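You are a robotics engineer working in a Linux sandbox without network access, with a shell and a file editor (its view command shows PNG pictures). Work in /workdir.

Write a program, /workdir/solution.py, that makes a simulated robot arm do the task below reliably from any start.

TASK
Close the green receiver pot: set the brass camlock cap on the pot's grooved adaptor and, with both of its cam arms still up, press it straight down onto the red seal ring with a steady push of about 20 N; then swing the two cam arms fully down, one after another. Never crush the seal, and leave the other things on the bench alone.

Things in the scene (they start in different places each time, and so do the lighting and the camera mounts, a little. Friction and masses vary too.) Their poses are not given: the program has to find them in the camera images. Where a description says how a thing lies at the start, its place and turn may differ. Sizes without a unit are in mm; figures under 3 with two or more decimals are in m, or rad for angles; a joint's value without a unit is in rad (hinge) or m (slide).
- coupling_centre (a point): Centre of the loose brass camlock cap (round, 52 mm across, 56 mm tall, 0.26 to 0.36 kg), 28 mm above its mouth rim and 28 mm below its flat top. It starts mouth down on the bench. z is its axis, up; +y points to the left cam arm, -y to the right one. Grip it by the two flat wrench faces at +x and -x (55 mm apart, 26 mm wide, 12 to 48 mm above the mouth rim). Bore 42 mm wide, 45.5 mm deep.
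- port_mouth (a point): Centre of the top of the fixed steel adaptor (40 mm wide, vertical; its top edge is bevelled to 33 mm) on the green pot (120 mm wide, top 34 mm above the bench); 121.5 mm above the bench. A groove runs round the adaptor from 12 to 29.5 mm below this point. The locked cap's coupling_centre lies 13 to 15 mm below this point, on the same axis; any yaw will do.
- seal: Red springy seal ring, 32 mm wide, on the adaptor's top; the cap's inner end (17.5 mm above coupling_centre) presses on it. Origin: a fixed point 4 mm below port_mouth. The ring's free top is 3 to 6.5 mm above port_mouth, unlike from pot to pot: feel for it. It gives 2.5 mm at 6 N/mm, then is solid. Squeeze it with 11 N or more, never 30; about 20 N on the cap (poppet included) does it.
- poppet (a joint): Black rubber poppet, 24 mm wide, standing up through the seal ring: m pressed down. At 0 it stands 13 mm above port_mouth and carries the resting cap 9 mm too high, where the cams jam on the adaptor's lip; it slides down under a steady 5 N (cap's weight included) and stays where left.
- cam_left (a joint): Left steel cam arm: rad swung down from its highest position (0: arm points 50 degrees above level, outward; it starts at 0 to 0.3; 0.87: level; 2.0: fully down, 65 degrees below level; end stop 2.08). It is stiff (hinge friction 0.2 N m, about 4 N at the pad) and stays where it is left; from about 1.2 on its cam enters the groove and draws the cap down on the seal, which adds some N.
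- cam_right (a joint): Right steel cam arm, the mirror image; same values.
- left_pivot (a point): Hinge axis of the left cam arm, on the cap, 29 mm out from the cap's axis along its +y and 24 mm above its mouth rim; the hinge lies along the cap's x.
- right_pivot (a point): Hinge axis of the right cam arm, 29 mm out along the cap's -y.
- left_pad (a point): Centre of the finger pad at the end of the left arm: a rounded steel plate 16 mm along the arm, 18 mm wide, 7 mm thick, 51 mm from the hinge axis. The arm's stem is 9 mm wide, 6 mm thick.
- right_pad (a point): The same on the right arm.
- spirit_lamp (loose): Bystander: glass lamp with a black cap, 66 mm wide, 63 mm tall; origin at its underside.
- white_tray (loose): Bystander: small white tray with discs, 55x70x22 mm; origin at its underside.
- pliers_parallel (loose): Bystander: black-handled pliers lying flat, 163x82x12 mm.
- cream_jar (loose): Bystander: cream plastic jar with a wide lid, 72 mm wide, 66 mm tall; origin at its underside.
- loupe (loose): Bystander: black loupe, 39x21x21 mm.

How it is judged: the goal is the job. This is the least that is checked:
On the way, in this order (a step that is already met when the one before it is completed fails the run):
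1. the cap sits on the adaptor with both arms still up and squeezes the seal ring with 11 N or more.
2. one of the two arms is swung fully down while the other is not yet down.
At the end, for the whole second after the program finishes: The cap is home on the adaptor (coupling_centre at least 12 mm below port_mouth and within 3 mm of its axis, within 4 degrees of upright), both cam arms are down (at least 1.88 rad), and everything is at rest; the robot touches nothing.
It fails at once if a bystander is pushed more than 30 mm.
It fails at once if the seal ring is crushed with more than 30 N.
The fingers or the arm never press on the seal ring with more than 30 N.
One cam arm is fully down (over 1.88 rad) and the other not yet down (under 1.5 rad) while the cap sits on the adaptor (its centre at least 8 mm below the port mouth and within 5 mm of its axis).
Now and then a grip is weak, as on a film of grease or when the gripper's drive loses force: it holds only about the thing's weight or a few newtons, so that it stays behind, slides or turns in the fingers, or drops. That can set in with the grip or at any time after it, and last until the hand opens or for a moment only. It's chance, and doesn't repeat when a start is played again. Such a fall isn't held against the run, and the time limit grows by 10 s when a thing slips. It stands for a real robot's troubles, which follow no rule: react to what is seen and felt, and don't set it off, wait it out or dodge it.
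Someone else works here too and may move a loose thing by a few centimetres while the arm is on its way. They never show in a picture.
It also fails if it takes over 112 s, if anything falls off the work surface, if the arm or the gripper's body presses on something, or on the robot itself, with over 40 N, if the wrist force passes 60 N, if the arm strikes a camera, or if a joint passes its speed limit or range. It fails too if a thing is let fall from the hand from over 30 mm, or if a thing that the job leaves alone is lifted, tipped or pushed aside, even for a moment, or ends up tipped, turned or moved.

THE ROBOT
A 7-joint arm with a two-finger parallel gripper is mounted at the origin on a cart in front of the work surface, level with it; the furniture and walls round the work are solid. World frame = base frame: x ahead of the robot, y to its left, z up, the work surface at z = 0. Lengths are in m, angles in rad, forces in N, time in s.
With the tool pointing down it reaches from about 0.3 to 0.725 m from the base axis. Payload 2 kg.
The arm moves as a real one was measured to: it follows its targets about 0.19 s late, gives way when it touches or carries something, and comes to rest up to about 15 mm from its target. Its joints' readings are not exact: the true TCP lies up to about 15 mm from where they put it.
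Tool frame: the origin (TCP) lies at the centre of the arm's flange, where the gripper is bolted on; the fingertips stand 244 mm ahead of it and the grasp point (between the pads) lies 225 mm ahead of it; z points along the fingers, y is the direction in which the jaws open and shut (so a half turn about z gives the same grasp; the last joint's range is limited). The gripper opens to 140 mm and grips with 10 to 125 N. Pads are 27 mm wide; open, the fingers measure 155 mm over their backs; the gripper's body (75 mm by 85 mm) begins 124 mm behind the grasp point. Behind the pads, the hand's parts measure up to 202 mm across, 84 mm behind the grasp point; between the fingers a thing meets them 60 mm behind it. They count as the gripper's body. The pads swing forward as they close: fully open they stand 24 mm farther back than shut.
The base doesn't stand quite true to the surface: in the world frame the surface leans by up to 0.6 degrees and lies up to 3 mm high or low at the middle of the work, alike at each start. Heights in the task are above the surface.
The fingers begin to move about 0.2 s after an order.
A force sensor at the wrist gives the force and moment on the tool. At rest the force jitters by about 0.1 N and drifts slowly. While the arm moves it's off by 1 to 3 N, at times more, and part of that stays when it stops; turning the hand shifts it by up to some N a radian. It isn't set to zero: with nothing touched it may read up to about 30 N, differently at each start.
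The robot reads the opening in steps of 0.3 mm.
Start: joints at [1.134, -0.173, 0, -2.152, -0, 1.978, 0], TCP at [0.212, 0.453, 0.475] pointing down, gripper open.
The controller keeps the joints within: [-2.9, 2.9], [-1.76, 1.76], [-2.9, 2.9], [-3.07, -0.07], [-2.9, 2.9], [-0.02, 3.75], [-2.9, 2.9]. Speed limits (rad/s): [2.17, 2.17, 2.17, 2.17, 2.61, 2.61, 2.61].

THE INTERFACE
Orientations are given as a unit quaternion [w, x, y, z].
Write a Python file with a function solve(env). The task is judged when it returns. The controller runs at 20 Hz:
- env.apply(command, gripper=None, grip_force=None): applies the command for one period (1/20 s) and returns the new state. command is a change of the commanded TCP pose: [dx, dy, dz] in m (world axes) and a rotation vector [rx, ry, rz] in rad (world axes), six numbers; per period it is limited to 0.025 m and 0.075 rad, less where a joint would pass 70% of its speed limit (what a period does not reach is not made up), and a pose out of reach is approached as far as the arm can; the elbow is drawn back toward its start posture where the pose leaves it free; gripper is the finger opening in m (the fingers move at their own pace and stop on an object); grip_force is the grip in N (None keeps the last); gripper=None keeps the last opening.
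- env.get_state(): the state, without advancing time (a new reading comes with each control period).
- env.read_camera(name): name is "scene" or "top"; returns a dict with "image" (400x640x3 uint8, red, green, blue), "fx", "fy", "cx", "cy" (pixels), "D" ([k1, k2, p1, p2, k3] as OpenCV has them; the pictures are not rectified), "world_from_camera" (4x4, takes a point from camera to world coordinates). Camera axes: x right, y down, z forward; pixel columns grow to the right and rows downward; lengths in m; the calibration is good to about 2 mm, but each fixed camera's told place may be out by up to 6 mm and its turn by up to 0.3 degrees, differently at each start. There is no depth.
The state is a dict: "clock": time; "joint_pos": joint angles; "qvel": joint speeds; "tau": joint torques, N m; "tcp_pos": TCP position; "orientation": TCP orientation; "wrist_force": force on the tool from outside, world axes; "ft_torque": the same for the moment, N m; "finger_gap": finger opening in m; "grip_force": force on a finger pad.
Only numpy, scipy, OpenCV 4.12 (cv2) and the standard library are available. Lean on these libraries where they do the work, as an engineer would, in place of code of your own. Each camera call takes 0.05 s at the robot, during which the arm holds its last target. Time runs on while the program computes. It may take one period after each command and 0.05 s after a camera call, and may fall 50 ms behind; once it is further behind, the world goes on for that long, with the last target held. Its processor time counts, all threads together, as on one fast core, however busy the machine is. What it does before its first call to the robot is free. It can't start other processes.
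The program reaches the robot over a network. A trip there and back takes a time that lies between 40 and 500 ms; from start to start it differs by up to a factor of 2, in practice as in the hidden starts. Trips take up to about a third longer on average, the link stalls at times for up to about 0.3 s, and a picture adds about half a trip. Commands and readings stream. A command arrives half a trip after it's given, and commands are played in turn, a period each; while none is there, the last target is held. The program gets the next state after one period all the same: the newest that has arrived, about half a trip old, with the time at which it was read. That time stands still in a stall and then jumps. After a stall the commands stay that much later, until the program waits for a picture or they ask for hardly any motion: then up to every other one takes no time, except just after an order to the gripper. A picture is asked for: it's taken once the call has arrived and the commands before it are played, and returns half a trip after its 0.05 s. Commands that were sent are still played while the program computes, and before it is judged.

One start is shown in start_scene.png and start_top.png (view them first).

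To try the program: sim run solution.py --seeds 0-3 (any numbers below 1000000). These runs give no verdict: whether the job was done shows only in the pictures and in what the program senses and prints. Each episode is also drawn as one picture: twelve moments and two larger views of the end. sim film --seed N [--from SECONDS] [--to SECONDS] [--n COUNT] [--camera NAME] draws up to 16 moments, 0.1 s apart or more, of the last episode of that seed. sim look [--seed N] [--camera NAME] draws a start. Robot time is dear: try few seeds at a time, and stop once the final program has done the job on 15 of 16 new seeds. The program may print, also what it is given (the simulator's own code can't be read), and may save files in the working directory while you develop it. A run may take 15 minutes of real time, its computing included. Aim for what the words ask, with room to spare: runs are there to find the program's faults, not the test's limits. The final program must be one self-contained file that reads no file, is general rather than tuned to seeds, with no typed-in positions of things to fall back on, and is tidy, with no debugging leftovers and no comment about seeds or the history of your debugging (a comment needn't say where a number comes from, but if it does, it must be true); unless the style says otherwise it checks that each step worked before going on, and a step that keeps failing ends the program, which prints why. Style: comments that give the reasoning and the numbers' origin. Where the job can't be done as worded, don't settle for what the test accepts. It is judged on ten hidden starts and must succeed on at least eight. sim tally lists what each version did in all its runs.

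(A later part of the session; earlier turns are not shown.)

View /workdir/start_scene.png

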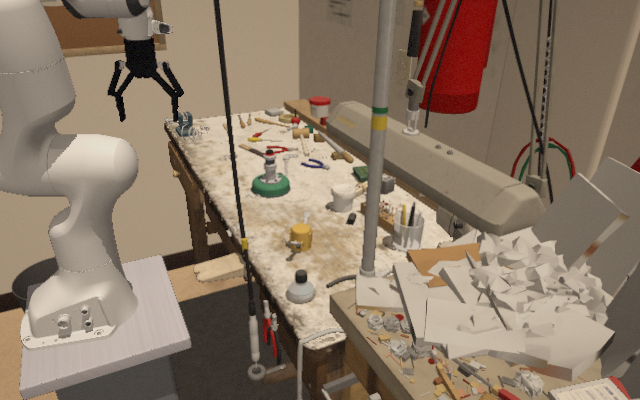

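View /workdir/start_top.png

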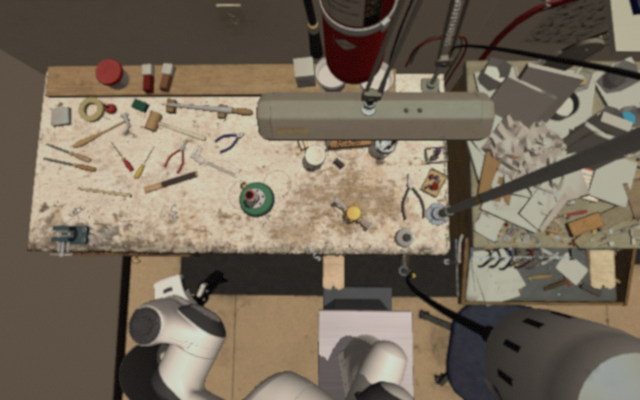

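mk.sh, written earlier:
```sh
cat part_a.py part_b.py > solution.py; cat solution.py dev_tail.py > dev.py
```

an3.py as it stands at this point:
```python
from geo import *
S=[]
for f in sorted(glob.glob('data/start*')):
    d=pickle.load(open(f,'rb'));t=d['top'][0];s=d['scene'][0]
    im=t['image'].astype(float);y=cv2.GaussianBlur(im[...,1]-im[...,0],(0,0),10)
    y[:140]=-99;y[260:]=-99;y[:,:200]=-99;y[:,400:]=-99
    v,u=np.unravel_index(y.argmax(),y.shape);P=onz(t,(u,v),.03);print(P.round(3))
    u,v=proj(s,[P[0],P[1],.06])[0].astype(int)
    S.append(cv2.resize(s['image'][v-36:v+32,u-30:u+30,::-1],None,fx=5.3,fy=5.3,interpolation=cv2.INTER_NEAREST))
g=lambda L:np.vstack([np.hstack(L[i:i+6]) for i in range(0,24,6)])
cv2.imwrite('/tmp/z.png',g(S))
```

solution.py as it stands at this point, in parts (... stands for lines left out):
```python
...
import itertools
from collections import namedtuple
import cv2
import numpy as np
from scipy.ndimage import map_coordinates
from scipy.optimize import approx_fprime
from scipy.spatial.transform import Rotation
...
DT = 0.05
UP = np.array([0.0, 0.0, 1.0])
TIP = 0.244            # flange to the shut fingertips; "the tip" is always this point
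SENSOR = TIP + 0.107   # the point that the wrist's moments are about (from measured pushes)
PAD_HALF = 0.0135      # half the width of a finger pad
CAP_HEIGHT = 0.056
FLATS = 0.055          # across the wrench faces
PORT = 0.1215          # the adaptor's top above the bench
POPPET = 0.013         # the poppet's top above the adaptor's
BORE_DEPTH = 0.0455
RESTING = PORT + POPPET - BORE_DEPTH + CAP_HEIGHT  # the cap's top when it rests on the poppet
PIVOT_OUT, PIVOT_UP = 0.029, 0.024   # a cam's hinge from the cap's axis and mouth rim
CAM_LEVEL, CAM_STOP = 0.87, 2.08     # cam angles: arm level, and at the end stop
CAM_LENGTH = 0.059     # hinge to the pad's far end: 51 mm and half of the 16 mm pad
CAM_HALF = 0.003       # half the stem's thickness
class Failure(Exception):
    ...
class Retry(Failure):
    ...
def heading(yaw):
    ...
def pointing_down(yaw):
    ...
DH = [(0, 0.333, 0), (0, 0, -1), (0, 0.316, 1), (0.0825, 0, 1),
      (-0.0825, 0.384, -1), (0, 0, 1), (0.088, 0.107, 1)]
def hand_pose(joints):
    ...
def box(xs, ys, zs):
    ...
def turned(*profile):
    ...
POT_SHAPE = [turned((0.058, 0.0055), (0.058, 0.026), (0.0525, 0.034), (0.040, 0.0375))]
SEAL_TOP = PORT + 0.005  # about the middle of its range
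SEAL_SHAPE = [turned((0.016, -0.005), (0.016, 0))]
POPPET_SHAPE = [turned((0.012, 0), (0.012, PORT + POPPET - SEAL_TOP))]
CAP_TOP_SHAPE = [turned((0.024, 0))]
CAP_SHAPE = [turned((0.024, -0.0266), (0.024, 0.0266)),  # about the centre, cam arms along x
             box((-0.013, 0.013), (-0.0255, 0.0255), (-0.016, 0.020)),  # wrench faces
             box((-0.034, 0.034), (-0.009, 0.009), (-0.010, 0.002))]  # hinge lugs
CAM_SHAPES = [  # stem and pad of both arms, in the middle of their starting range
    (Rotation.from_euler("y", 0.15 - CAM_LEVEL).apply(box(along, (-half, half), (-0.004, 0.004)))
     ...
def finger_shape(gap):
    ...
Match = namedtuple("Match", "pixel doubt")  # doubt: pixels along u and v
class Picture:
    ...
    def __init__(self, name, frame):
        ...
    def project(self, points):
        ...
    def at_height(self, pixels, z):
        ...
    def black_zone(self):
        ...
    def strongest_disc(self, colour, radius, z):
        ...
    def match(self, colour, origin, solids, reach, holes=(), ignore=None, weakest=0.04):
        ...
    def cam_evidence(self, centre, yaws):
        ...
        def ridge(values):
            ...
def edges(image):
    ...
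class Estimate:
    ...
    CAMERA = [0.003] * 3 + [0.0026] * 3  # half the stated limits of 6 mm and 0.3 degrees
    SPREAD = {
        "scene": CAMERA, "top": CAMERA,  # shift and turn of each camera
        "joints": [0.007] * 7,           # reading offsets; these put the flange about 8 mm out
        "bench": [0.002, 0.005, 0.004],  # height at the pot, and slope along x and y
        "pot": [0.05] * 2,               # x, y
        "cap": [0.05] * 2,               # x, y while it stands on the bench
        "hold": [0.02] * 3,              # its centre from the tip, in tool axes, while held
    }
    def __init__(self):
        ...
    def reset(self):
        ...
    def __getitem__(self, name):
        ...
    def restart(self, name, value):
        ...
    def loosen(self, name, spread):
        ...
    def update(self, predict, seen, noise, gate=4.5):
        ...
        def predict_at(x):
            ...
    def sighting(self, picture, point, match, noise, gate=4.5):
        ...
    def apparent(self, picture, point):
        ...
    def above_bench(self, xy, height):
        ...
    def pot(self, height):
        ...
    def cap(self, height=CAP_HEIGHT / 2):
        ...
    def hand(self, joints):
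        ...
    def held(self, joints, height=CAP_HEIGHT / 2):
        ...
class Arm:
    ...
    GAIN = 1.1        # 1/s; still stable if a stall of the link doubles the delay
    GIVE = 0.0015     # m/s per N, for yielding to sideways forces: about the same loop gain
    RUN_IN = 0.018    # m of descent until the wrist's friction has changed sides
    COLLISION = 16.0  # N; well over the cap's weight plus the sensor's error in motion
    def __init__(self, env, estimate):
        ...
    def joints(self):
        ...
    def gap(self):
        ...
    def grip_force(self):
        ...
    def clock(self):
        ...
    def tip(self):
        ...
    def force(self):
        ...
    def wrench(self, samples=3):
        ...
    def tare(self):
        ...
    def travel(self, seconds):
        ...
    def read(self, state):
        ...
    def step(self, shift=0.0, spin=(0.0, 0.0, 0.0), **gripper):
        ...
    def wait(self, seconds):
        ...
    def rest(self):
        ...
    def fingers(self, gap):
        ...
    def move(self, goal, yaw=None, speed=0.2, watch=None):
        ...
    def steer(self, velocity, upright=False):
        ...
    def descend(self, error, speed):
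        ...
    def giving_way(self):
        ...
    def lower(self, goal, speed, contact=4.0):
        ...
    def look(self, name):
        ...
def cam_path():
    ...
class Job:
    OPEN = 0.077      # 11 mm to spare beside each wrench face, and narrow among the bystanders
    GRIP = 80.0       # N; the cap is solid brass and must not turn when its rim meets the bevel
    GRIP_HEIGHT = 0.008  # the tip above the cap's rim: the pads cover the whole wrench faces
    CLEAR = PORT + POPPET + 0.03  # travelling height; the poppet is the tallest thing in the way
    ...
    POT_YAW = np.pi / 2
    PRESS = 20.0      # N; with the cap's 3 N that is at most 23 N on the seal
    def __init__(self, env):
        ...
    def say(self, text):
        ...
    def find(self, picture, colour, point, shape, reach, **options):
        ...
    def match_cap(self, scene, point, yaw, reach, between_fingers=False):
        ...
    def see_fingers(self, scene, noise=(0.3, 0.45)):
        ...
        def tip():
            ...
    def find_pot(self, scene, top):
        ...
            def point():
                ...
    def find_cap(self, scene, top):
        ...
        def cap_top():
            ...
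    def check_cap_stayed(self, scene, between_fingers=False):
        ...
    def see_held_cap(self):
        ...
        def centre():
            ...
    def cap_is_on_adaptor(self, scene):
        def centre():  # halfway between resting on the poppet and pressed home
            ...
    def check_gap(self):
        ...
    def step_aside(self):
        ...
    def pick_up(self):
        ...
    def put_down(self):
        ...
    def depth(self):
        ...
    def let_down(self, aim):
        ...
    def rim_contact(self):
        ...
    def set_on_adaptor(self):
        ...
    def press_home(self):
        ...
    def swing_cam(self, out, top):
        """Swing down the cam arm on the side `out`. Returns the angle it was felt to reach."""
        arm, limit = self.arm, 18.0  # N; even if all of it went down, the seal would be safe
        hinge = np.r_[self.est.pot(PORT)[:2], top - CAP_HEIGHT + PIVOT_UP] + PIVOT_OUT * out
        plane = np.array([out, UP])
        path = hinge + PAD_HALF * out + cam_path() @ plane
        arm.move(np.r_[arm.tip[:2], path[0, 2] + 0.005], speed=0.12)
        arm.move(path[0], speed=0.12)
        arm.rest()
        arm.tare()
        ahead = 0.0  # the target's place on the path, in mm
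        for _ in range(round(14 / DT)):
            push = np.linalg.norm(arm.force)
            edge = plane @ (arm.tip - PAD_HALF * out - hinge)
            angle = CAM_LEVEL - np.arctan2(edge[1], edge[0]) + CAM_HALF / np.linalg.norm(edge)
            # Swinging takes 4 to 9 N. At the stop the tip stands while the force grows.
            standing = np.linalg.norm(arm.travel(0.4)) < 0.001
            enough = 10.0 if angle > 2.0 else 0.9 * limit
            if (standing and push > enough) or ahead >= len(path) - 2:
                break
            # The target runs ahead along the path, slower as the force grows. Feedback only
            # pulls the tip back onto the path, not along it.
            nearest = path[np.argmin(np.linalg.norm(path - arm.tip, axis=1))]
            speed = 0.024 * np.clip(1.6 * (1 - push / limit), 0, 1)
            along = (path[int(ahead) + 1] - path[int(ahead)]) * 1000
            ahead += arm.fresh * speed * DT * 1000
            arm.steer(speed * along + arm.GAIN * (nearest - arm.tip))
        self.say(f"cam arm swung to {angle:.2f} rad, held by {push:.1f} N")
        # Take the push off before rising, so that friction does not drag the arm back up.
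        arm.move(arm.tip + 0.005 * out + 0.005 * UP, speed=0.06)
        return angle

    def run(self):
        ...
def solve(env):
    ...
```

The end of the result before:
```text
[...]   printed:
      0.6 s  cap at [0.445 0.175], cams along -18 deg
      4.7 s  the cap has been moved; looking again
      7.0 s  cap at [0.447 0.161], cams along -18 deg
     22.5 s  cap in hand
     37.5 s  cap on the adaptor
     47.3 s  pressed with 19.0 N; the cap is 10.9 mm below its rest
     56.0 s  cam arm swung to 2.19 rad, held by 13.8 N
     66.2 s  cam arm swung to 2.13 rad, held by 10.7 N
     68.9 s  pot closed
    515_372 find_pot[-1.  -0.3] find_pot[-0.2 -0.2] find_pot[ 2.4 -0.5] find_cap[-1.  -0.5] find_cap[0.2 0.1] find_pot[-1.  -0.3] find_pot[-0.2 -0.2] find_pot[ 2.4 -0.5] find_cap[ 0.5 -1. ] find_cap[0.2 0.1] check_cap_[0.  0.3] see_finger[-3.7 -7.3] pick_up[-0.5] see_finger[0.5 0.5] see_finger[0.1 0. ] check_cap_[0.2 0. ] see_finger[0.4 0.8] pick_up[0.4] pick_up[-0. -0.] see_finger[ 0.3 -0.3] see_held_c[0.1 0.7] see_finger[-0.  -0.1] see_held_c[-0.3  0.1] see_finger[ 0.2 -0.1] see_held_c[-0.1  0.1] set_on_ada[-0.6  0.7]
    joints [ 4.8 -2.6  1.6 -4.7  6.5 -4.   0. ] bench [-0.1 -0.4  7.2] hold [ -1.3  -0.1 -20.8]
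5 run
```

```bash
cd /workdir; cat > seal.py <<'E'
import pickle,glob,sys,numpy as np
from solution import *
e=Estimate()
for f in sorted(glob.glob('data/run_*'))[int(sys.argv[1]):]:
    log,pics,U=pickle.load(open(f,'rb'));r={-1:[],1:[]}
    for i,s in enumerate(log):
        if 'swing_cam' in s['where'] and i>3:
            e.x=s['x'];p=e.hand(s['joint_pos'])[0]-e.pot(0);sd=int(np.sign(p[1]))
            F=np.mean([t['wrist_force'] for t in log[i-2:i+1]],0)-s['zero'][:3]
            if p[2]<.13 and abs(p[1])>.04:
                rad=abs(p[1])*1e3-13.5+(19 if p[2]>.107 else 0)
                r[sd].append((np.linalg.norm(F),p[2],(F[2]*(rad+18)+max(F[1]*sd,0)*12+3*18)/34,F[2]))
    if r[1]:
        a,b=np.array(r[-1]),np.array(r[1])
        print(f[-11:-4],'first: swing %.1f peak %.1f Fz %.1f | second: swing %.1f peak %.1f seal bound %.1f'%(a[a[:,1]>a[:,1].min()+.004,0].max(),a[:,0].max(),a[:,3].max(),b[b[:,1]>b[:,1].min()+.004,0].max(),b[:,0].max(),b[:,2].max()))
E
python3 seal.py 1
```

```text
448_349 first: swing 5.8 peak 18.6 Fz 13.3 | second: swing 8.5 peak 8.9 seal bound 19.5
460_316 first: swing 6.5 peak 17.0 Fz 13.6 | second: swing 8.2 peak 11.5 seal bound 20.6
597_259 first: swing 5.9 peak 14.8 Fz 9.3 | second: swing 7.5 peak 12.6 seal bound 22.2
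478_329 first: swing 6.4 peak 18.4 Fz 13.5 | second: swing 8.7 peak 12.2 seal bound 20.2
533_313 first: swing 6.0 peak 16.4 Fz 9.9 | second: swing 8.8 peak 12.3 seal bound 20.7
507_379 first: swing 5.6 peak 17.1 Fz 11.0 | second: swing 9.1 peak 12.4 seal bound 22.3
573_261 first: swing 6.7 peak 15.3 Fz 12.2 | second: swing 8.2 peak 11.6 seal bound 20.4
449_318 first: swing 5.8 peak 17.1 Fz 12.7 | second: swing 7.1 peak 12.1 seal bound 22.3
567_300 first: swing 5.2 peak 14.7 Fz 10.3 | second: swing 9.5 peak 11.5 seal bound 20.7
453_388 first: swing 6.8 peak 20.7 Fz 16.2 | second: swing 8.2 peak 12.3 seal bound 21.4
475_316 first: swing 5.4 peak 16.5 Fz 12.4 | second: swing 6.7 peak 11.6 seal bound 21.0
432_415 first: swing 5.7 peak 17.5 Fz 13.1 | second: swing 9.5 peak 11.4 seal bound 21.6
452_409 first: swing 6.4 peak 16.9 Fz 13.6 | second: swing 10.5 peak 11.6 seal bound 22.7
476_414 first: swing 6.3 peak 20.1 Fz 15.6 | second: swing 8.2 peak 12.5 seal bound 22.0
502_309 first: swing 6.2 peak 15.9 Fz 11.0 | second: swing 6.9 peak 11.9 seal bound 21.9
515_372 first: swing 6.3 peak 16.2 Fz 12.3 | second: swing 8.1 peak 12.7 seal bound 22.1
```

```bash
cd /workdir; python3 - <<'E'
s=open('part_b.py').read()
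def rep(a,b):
    global s
    assert a in s,a
    s=s.replace(a,b)
rep("        arm, limit = self.arm, 18.0  # N; even if all of it went down, the seal would be safe\n",
"""        # The first cam, once shut, is a fulcrum: by the lever arms, a push on the second can
        # load the seal with 1.8 times as much. So the push must stay under 15 N.
        arm, limit = self.arm, 15.0
""")
rep("Swinging takes 4 to 9 N.","Swinging took 4 to 10 N.")
rep("angle > 2.0 else","angle > 1.98 else")
open('part_b.py','w').write(s)
E
sh mk.sh; cat dev.py - > inj_d.py <<'E'
_run=Job.run
def _r(self):
    _run(self);self.arm.move(np.array([.3,.5,.2]));self.arm.rest();self.arm.look('top');self.arm.look('scene')
Job.run=_r
E
sim run inj_d.py --seeds 50-51 | cut -c1-150; cat > endv.py <<'E'
import pickle,glob,numpy as np
from solution import *
e=Estimate();o=[]
for f in sorted(glob.glob('data/run_*'))[-2:]:
    log,pics,U=pickle.load(open(f,'rb'));r=[]
    for n,c,st,x in pics[-3:-1]:
        e.x=x;p=Picture(n,c);cen=e.apparent(p,e.pot(PORT-.014));c0=p.project(cen)[0].astype(int)-[28,24];k=9
        im=cv2.resize(c['image'][c0[1]:c0[1]+56,c0[0]:c0[0]+56,::-1],None,fx=k,fy=k,interpolation=cv2.INTER_CUBIC);raw=im.copy()
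        for a,col in((2.08,(255,0,0)),(1.88,(0,0,255))):
            for sd in(-1,1):
                t=CAM_LEVEL-a;P=[cen+[w,sd*(.029+.059*np.cos(t)-.0035*np.sin(t)),-.004+.059*np.sin(t)+.0035*np.cos(t)] for w in(-.009,.009)]
                cv2.polylines(im,[np.int32((p.project(np.array(P))-c0+.5)*k)],0,col,1)
        for z in(-.028,.028): cv2.polylines(im,[np.int32((p.project(cen+turned((.026,z)))-c0+.5)*k)],1,(255,255,255))
        r+=[raw,im]
    o.append(np.hstack(r))
cv2.imwrite('/tmp/z.png',np.vstack(o))
E
python3 endv.py; python3 seal.py -2
```

View /tmp/z.png

```text
seed 50: ran (68.74 s, 0.07 s of it while the program computed)
  peaks (forces smoothed over 0.04 s; joint_speed as a share of its limit): {'wrist_N': 19.27, 'joint_speed': 0.55}
  printed:
      0.7 s  cap at [0.49  0.216], cams along 104 deg
     17.6 s  cap in hand
     31.3 s  cap on the adaptor
     41.1 s  pressed with 19.2 N; the cap is 12.3 mm below its rest
     50.4 s  cam arm swung to 2.19 rad, held by 13.1 N
     60.8 s  cam arm swung to 2.12 rad, held by 10.0 N
     63.6 s  pot closed
    574_340 find_pot[-0.1  0.8] find_pot[-0.2 -0.3] find_pot[ 0.6 -0.1] find_cap[-0.7 -1.7] find_cap[0.4 0. ] check_cap_[ 0. -0.] see_finger[-3.9  1.9
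    joints [ 6.6  0.4  4.9 -5.7  4.  -2.7  0.1] bench [-1.9  0.3  8.8] hold [ -0.6  -0.2 -21.3]
seed 51: ran (66.41 s, 0.05 s of it while the program computed)
  peaks (forces smoothed over 0.04 s; joint_speed as a share of its limit): {'wrist_N': 19.14, 'joint_speed': 0.55}
  printed:
      0.8 s  cap at [0.566 0.044], cams along 118 deg
     17.6 s  cap in hand
     30.7 s  cap on the adaptor
     40.0 s  pressed with 18.9 N; the cap is 12.6 mm below its rest
     48.6 s  cam arm swung to 2.23 rad, held by 12.7 N
     59.0 s  cam arm swung to 2.08 rad, held by 10.2 N
     61.8 s  pot closed
    469_280 find_pot[ 0.9 -0.6] find_pot[-0.  -0.1] find_pot[0.4 1.4] find_cap[0.2 0. ] find_cap[0.7 0.8] check_cap_[0.1 0.3] see_finger[-3.8 -0.3] pi
    joints [ 4.3  0.3  3.9 -3.9  2.6 -4.6 -0.1] bench [-1.2 -1.6  8.2] hold [  1.8  -0.2 -20.8]
seed 50 drawn, picture: /workdir/pics/film_51_50.png
seed 51 drawn, picture: /workdir/pics/film_51_51.png
2 run
469_280 first: swing 6.0 peak 15.6 Fz 11.4 | second: swing 8.0 peak 11.8 seal bound 19.4
574_340 first: swing 6.9 peak 15.6 Fz 12.8 | second: swing 8.1 peak 11.8 seal bound 20.2
```

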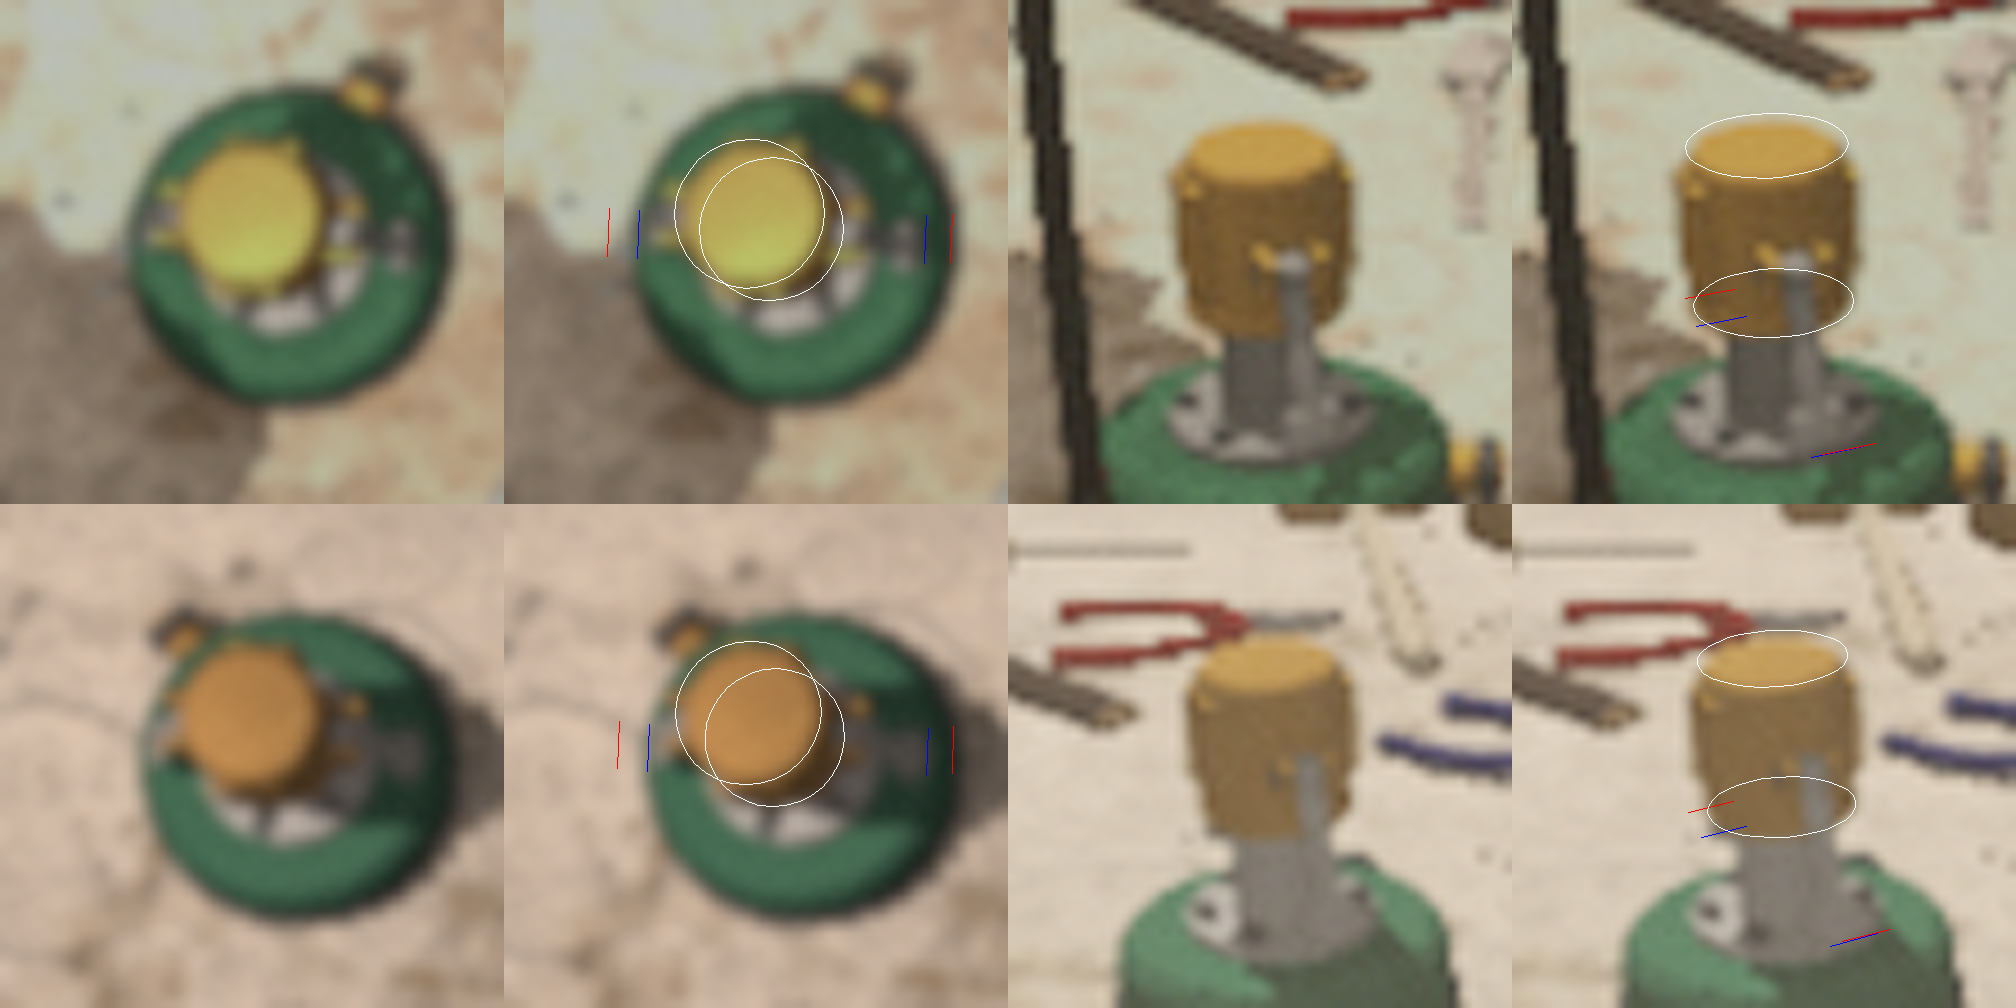

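```bash
cd /workdir; sh mk.sh; sim run solution.py --seeds 100-107 | grep -v -e printed -e drawn | sed 's/(forces.*limit)//'
```

```text
seed 100: ran (62.31 s, 0.05 s of it while the program computed)
  peaks : {'wrist_N': 18.97, 'joint_speed': 0.62}
      0.6 s  cap at [0.562 0.238], cams along 122 deg
     16.8 s  cap in hand
     29.8 s  cap on the adaptor
     39.3 s  pressed with 18.8 N; the cap is 12.8 mm below its rest
     48.2 s  cam arm swung to 2.26 rad, held by 14.2 N
     58.2 s  cam arm swung to 2.05 rad, held by 10.5 N
     60.9 s  pot closed
seed 101: ran (66.07 s, 0.05 s of it while the program computed)
  peaks : {'wrist_N': 19.03, 'joint_speed': 0.46}
      0.8 s  cap at [0.485 0.113], cams along 98 deg
     18.4 s  cap in hand
     33.2 s  cap on the adaptor
     42.7 s  pressed with 19.3 N; the cap is 11.8 mm below its rest
     51.8 s  cam arm swung to 2.25 rad, held by 13.8 N
     61.8 s  cam arm swung to 2.07 rad, held by 10.1 N
     64.6 s  pot closed
seed 102: ran (67.26 s, 0.06 s of it while the program computed)
  peaks : {'wrist_N': 19.12, 'joint_speed': 0.53}; upsets: ['coupling was moved 26 mm at 2.6 s']
      0.5 s  cap at [0.638 0.041], cams along 118 deg
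      5.3 s  the cap has been moved; looking again
      7.8 s  cap at [0.613 0.049], cams along 118 deg
     23.0 s  cap in hand
     35.5 s  cap on the adaptor
     44.7 s  pressed with 18.9 N; the cap is 9.8 mm below its rest
     53.3 s  cam arm swung to 2.21 rad, held by 12.5 N
     63.4 s  cam arm swung to 2.08 rad, held by 11.2 N
     65.9 s  pot closed
seed 103: ran (70.33 s, 0.05 s of it while the program computed)
  peaks : {'wrist_N': 19.14, 'joint_speed': 0.29}; upsets: ['coupling was moved 18 mm at 2.3 s']
      0.6 s  cap at [0.447 0.211], cams along -12 deg
      4.5 s  the cap has been moved; looking again
      6.9 s  cap at [0.447 0.193], cams along -14 deg
     22.4 s  cap in hand
     37.0 s  cap on the adaptor
     46.3 s  pressed with 19.2 N; the cap is 10.7 mm below its rest
     55.3 s  cam arm swung to 2.22 rad, held by 13.9 N
     66.2 s  cam arm swung to 2.09 rad, held by 10.3 N
     68.9 s  pot closed
seed 104: ran (63.04 s)
  peaks : {'wrist_N': 19.17, 'joint_speed': 0.6}
      0.6 s  cap at [0.433 0.198], cams along 116 deg
     16.6 s  cap in hand
     30.0 s  cap on the adaptor
     39.4 s  pressed with 19.0 N; the cap is 9.2 mm below its rest
     48.4 s  cam arm swung to 2.24 rad, held by 12.0 N
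     58.9 s  cam arm swung to 2.07 rad, held by 10.2 N
     61.6 s  pot closed
seed 105: ran (67.51 s)
  peaks : {'wrist_N': 19.09, 'joint_speed': 0.29}; upsets: ['coupling was moved 29 mm at 2.2 s']
      0.5 s  cap at [0.501 0.142], cams along 18 deg
      3.8 s  the cap has been moved; looking again
      6.1 s  cap at [0.523 0.161], cams along 20 deg
     21.4 s  cap in hand
     35.4 s  cap on the adaptor
     44.6 s  pressed with 18.9 N; the cap is 11.1 mm below its rest
     53.4 s  cam arm swung to 2.25 rad, held by 13.6 N
     63.6 s  cam arm swung to 2.06 rad, held by 10.3 N
     66.1 s  pot closed
seed 106: ran (64.59 s)
  peaks : {'wrist_N': 19.13, 'joint_speed': 0.43}
      0.7 s  cap at [0.568 0.15 ], cams along 90 deg
     17.8 s  cap in hand
     32.1 s  cap on the adaptor
     41.8 s  pressed with 18.9 N; the cap is 11.0 mm below its rest
     50.9 s  cam arm swung to 2.26 rad, held by 13.9 N
     60.4 s  cam arm swung to 2.06 rad, held by 10.0 N
     63.2 s  pot closed
seed 107: ran (65.61 s, 0.05 s of it while the program computed)
  peaks : {'wrist_N': 19.83, 'joint_speed': 0.37}
      0.6 s  cap at [ 0.467 -0.006], cams along 82 deg
     17.2 s  cap in hand
     32.0 s  cap on the adaptor
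     41.4 s  pressed with 19.2 N; the cap is 9.9 mm below its rest
     50.1 s  cam arm swung to 2.25 rad, held by 14.1 N
     61.3 s  cam arm swung to 2.06 rad, held by 10.1 N
     64.2 s  pot closed
8 run
```

```bash
cd /workdir; sim run solution.py --seeds 108-115 | grep -v -e printed  | sed 's/(forces.*limit)//'
```

```text
seed 108: ran (69.48 s, 0.05 s of it while the program computed)
  peaks : {'wrist_N': 18.71, 'joint_speed': 0.27}; upsets: ['coupling was moved 27 mm at 2.4 s']
      0.6 s  cap at [0.573 0.066], cams along 20 deg
      4.4 s  the cap has been moved; looking again
      6.9 s  cap at [0.557 0.045], cams along 20 deg
     22.3 s  cap in hand
     36.0 s  cap on the adaptor
     45.2 s  pressed with 19.1 N; the cap is 11.4 mm below its rest
     54.3 s  cam arm swung to 2.30 rad, held by 13.7 N
     65.4 s  cam arm swung to 2.02 rad, held by 10.0 N
     68.1 s  pot closed
seed 109: ran (67.96 s, 0.06 s of it while the program computed)
  peaks : {'wrist_N': 19.18, 'joint_speed': 0.6}
      0.7 s  cap at [0.526 0.008], cams along 134 deg
     18.3 s  cap in hand
     33.6 s  cap on the adaptor
     43.3 s  pressed with 19.1 N; the cap is 12.1 mm below its rest
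     52.6 s  cam arm swung to 2.22 rad, held by 14.7 N
     63.6 s  cam arm swung to 2.10 rad, held by 10.0 N
     66.5 s  pot closed
seed 110: ran (64.33 s, 0.05 s of it while the program computed)
  peaks : {'wrist_N': 19.2, 'joint_speed': 0.29}
      0.8 s  cap at [0.525 0.179], cams along 64 deg
     17.9 s  cap in hand
     31.8 s  cap on the adaptor
     41.0 s  pressed with 19.1 N; the cap is 11.2 mm below its rest
     50.0 s  cam arm swung to 2.20 rad, held by 13.9 N
     59.8 s  cam arm swung to 2.11 rad, held by 10.3 N
     62.9 s  pot closed
seed 111: ran (62.95 s, 0.05 s of it while the program computed)
  peaks : {'wrist_N': 19.21, 'joint_speed': 0.27}
      0.6 s  cap at [0.494 0.126], cams along 30 deg
     17.0 s  cap in hand
     30.8 s  cap on the adaptor
     40.4 s  pressed with 19.1 N; the cap is 9.6 mm below its rest
     48.9 s  cam arm swung to 2.24 rad, held by 11.7 N
     58.9 s  cam arm swung to 2.06 rad, held by 10.2 N
     61.6 s  pot closed
seed 112: ran (63.49 s, 0.05 s of it while the program computed)
  peaks : {'wrist_N': 19.19, 'joint_speed': 0.56}
      0.7 s  cap at [0.577 0.181], cams along 116 deg
     17.9 s  cap in hand
     30.6 s  cap on the adaptor
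     39.9 s  pressed with 19.2 N; the cap is 9.9 mm below its rest
     48.6 s  cam arm swung to 2.24 rad, held by 14.0 N
     59.3 s  cam arm swung to 2.06 rad, held by 10.1 N
     62.1 s  pot closed
seed 113: ran (64.4 s, 0.05 s of it while the program computed)
  peaks : {'wrist_N': 18.95, 'joint_speed': 0.29}
      0.8 s  cap at [0.557 0.203], cams along 66 deg
     17.8 s  cap in hand
     31.4 s  cap on the adaptor
     40.8 s  pressed with 19.0 N; the cap is 10.8 mm below its rest
     49.2 s  cam arm swung to 2.21 rad, held by 13.4 N
     60.1 s  cam arm swung to 2.11 rad, held by 10.2 N
     63.0 s  pot closed
seed 114: ran (89.03 s, 0.05 s of it while the program computed)
  peaks : {'wrist_N': 19.52, 'joint_speed': 0.31}
      0.8 s  cap at [0.596 0.031], cams along 56 deg
     19.5 s  the cap has slid 32 mm in the fingers
     19.5 s  the grip does not hold; looking again
     25.9 s  cap at [0.6   0.033], cams along 52 deg
     42.7 s  cap in hand
     56.6 s  cap on the adaptor
     65.9 s  pressed with 19.1 N; the cap is 10.6 mm below its rest
     74.7 s  cam arm swung to 2.21 rad, held by 13.5 N
     84.6 s  cam arm swung to 2.10 rad, held by 10.1 N
     87.6 s  pot closed
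seed 115: ran (63.19 s, 0.05 s of it while the program computed)
  peaks : {'wrist_N': 19.01, 'joint_speed': 0.56}
      0.8 s  cap at [0.532 0.191], cams along 146 deg
     17.8 s  cap in hand
     31.0 s  cap on the adaptor
     40.4 s  pressed with 19.0 N; the cap is 10.1 mm below its rest
     49.4 s  cam arm swung to 2.23 rad, held by 14.1 N
     59.0 s  cam arm swung to 2.08 rad, held by 10.2 N
     61.8 s  pot closed
seed 108 drawn, picture: /workdir/pics/film_67_108.png
seed 109 drawn, picture: /workdir/pics/film_67_109.png
seed 110 drawn, picture: /workdir/pics/film_67_110.png
seed 111 drawn, picture: /workdir/pics/film_67_111.png
seed 112 drawn, picture: /workdir/pics/film_67_112.png
seed 113 drawn, picture: /workdir/pics/film_67_113.png
seed 114 drawn, picture: /workdir/pics/film_67_114.png
seed 115 drawn, picture: /workdir/pics/film_67_115.png
8 run
```

```bash
cd /workdir && sim tally | tail -40; ls -t pics | head -30; sim film --seed 114 --from 15 --to 22 --n 12; cat part_a.py part_b.py | diff - solution.py && echo same; wc -l solution.py
```

```text
versions 1-1: 4 runs
version 2, probe2.py: 1 runs, on seeds 2; peak wrist force 21 N, highest fall 0 mm, largest shift of a thing to be left alone 0 mm
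version 3, probe.py: 20 runs, on seeds 20-39; peak wrist force 0 N, highest fall 0 mm, largest shift of a thing to be left alone 0 mm
version 4, dev.py: 1 runs, on seeds 0; peak wrist force 10 N, highest fall 1 mm, largest shift of a thing to be left alone 0 mm
version 5, dev.py: 1 runs, on seeds 0; peak wrist force 18 N, highest fall 0 mm, largest shift of a thing to be left alone 0 mm
version 6, dev.py: 10 runs, on seeds 1-10; peak wrist force 19 N, highest fall 6 mm, largest shift of a thing to be left alone 0 mm
version 7, dev.py: 4 runs, on seeds 5-8; peak wrist force 21 N, highest fall 0 mm, largest shift of a thing to be left alone 0 mm
version 8, inj_a.py: 1 runs, on seeds 40; peak wrist force 9 N, highest fall 0 mm, largest shift of a thing to be left alone 0 mm
version 9, inj_b.py: 1 runs, on seeds 41; peak wrist force 7 N, highest fall 0 mm, largest shift of a thing to be left alone 0 mm
version 10, inj_c.py: 1 runs, on seeds 42; peak wrist force 11 N, highest fall 3 mm, largest shift of a thing to be left alone 0 mm
version 11, dev.py: 5 runs, on seeds 32-33,35,39,41; peak wrist force 20 N, highest fall 0 mm, largest shift of a thing to be left alone 0 mm
version 12, inj_d.py: 2 runs, on seeds 50-51; peak wrist force 19 N, highest fall 0 mm, largest shift of a thing to be left alone 0 mm
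version 13, solution.py as it stands: 16 runs, on seeds 100-115; peak wrist force 20 N, highest fall 0 mm, largest shift of a thing to be left alone 0 mm
film_67_115.png
film_67_114.png
film_67_113.png
film_67_112.png
film_67_111.png
film_67_110.png
film_67_109.png
film_67_108.png
film_59_107.png
film_59_106.png
film_59_105.png
film_59_104.png
film_59_103.png
film_59_102.png
film_59_101.png
film_59_100.png
film_51_51.png
film_51_50.png
film_49_41.png
film_49_39.png
film_49_35.png
film_49_33.png
film_49_32.png
look_17.png
look_16.png
look_15.png
look_14.png
look_13.png
look_12.png
look_11.png
picture: /workdir/pics/part_1_114.png
same
895 solution.py
```

View /workdir/pics/part_1_114.png

View /workdir/pics/film_67_114.png

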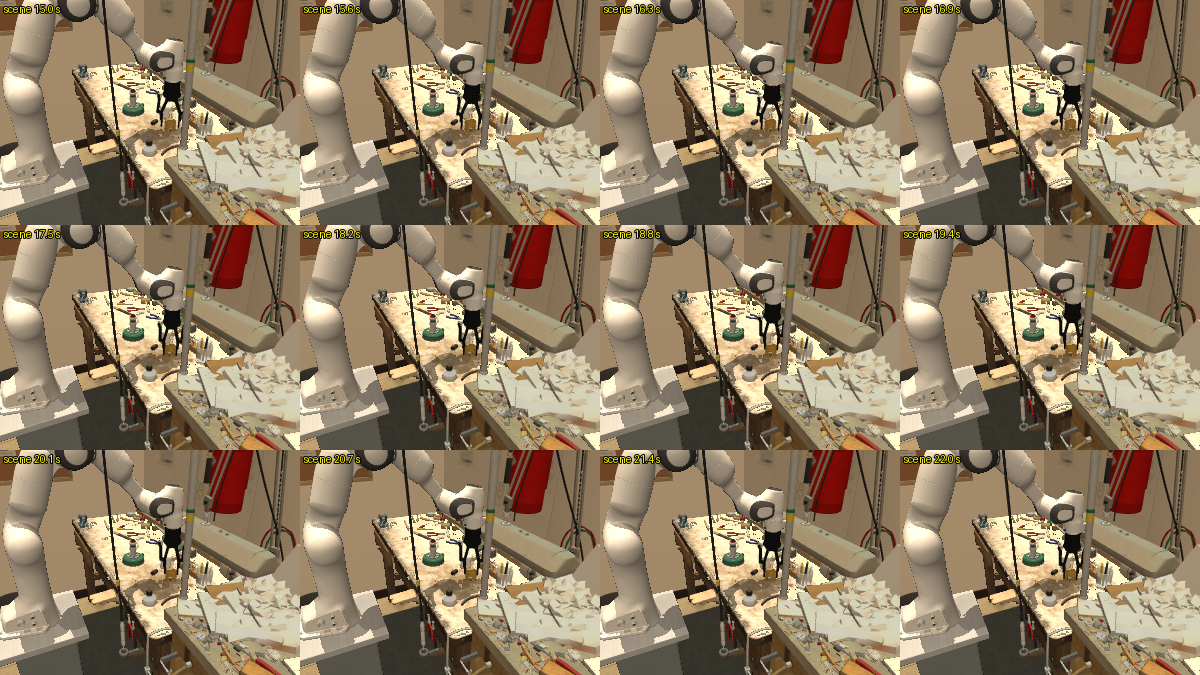

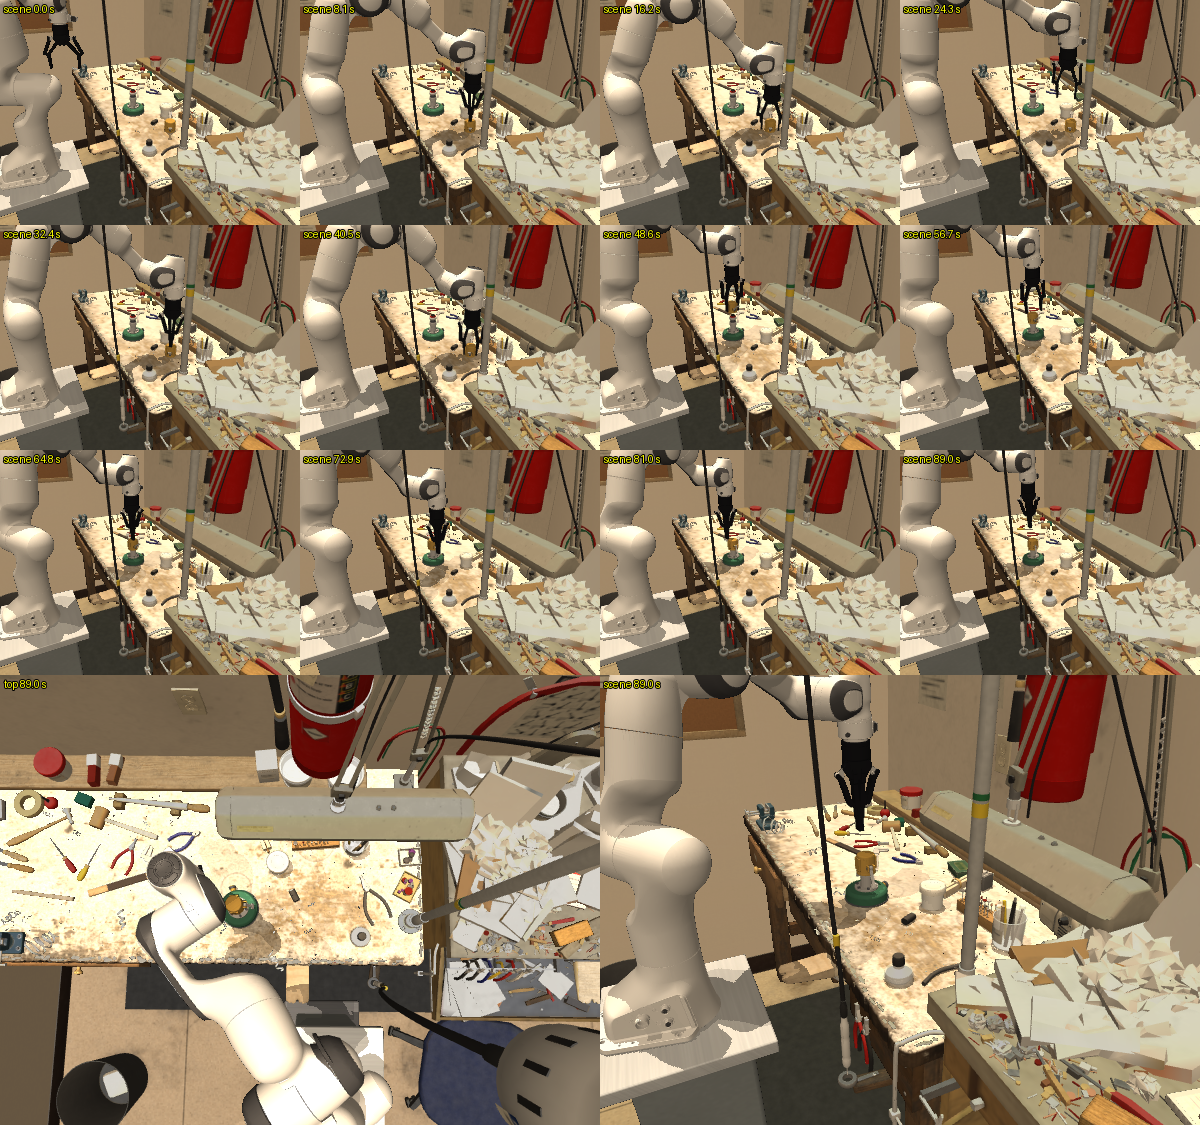

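```bash
cd /workdir && python3 -c "
import cv2,glob,numpy as np
T=[]
for s in range(100,116):
    im=cv2.imread(glob.glob(f'pics/film_[56][97]_{s}.png')[0])[675:,600:]
    h=cv2.cvtColor(im,cv2.COLOR_BGR2HSV)
    m=cv2.inRange(h,(60,90,40),(90,255,220)); m[:150]=0; m[:,400:]=0
    m=cv2.morphologyEx(m,cv2.MORPH_CLOSE,np.ones((5,5),np.uint8))
    n,l,st,c=cv2.connectedComponentsWithStats(m); x,y=c[1+st[1:,4].argmax()].astype(int)
    t=cv2.resize(im[y-65:y+25,x-45:x+45],None,fx=3.5,fy=3.5,interpolation=cv2.INTER_CUBIC)
    cv2.putText(t,str(s),(4,22),0,.7,(0,255,255),2);T.append(t)
cv2.imwrite('ends.png',np.vstack([np.hstack(T[i:i+4]) for i in range(0,16,4)]))"
```

View /workdir/ends.png

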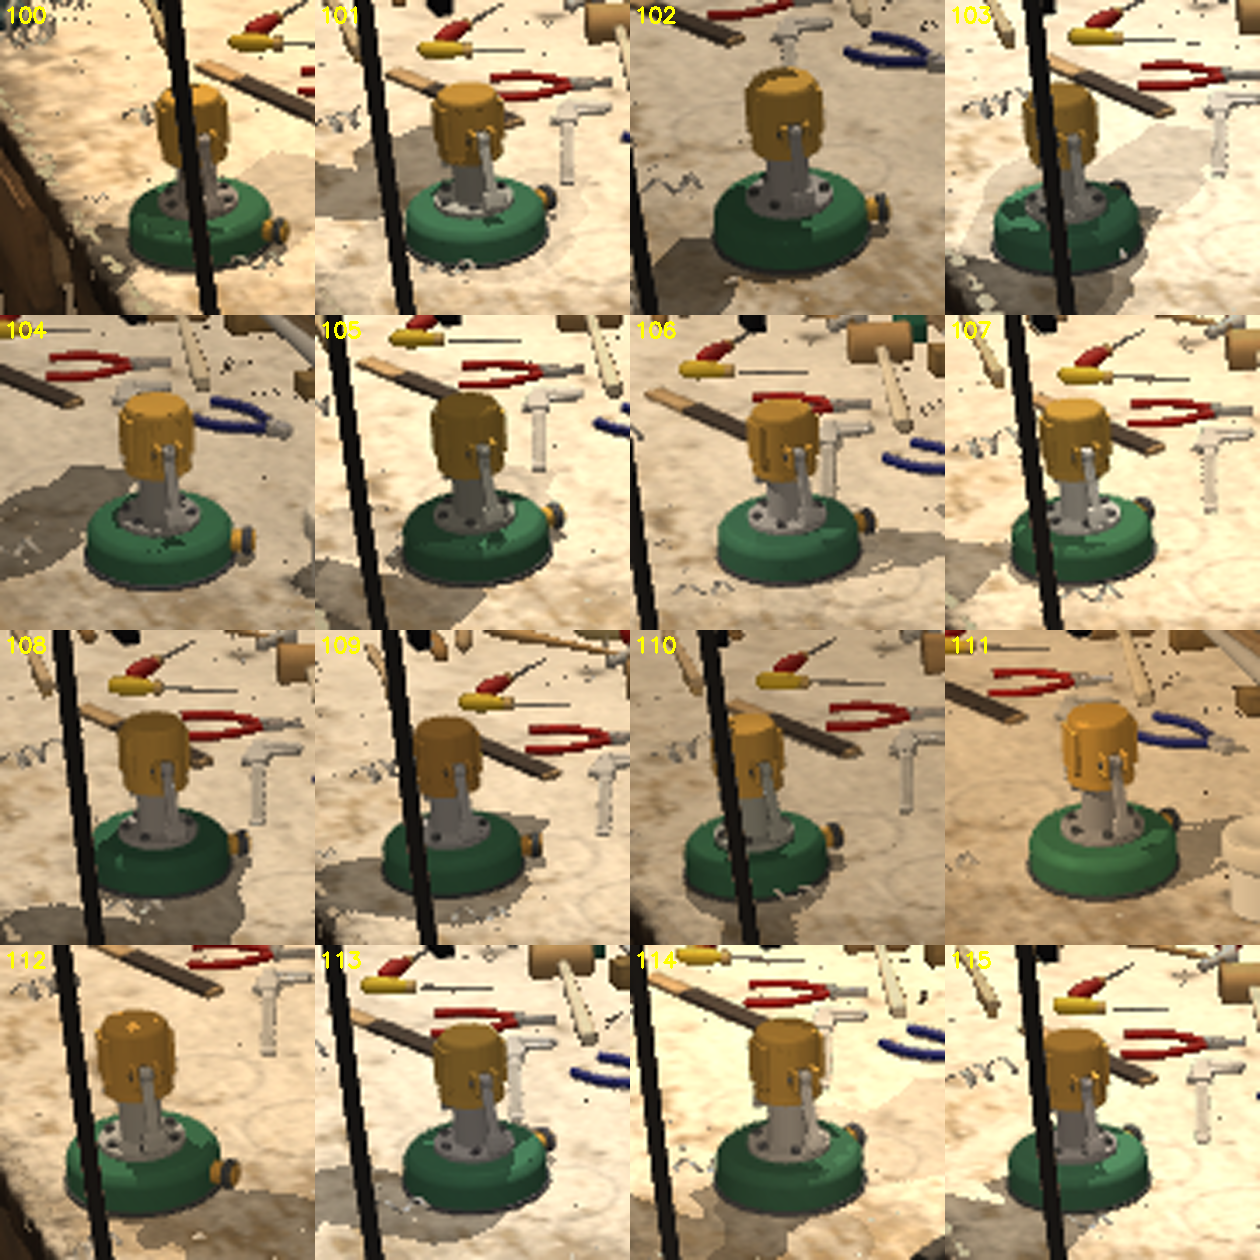

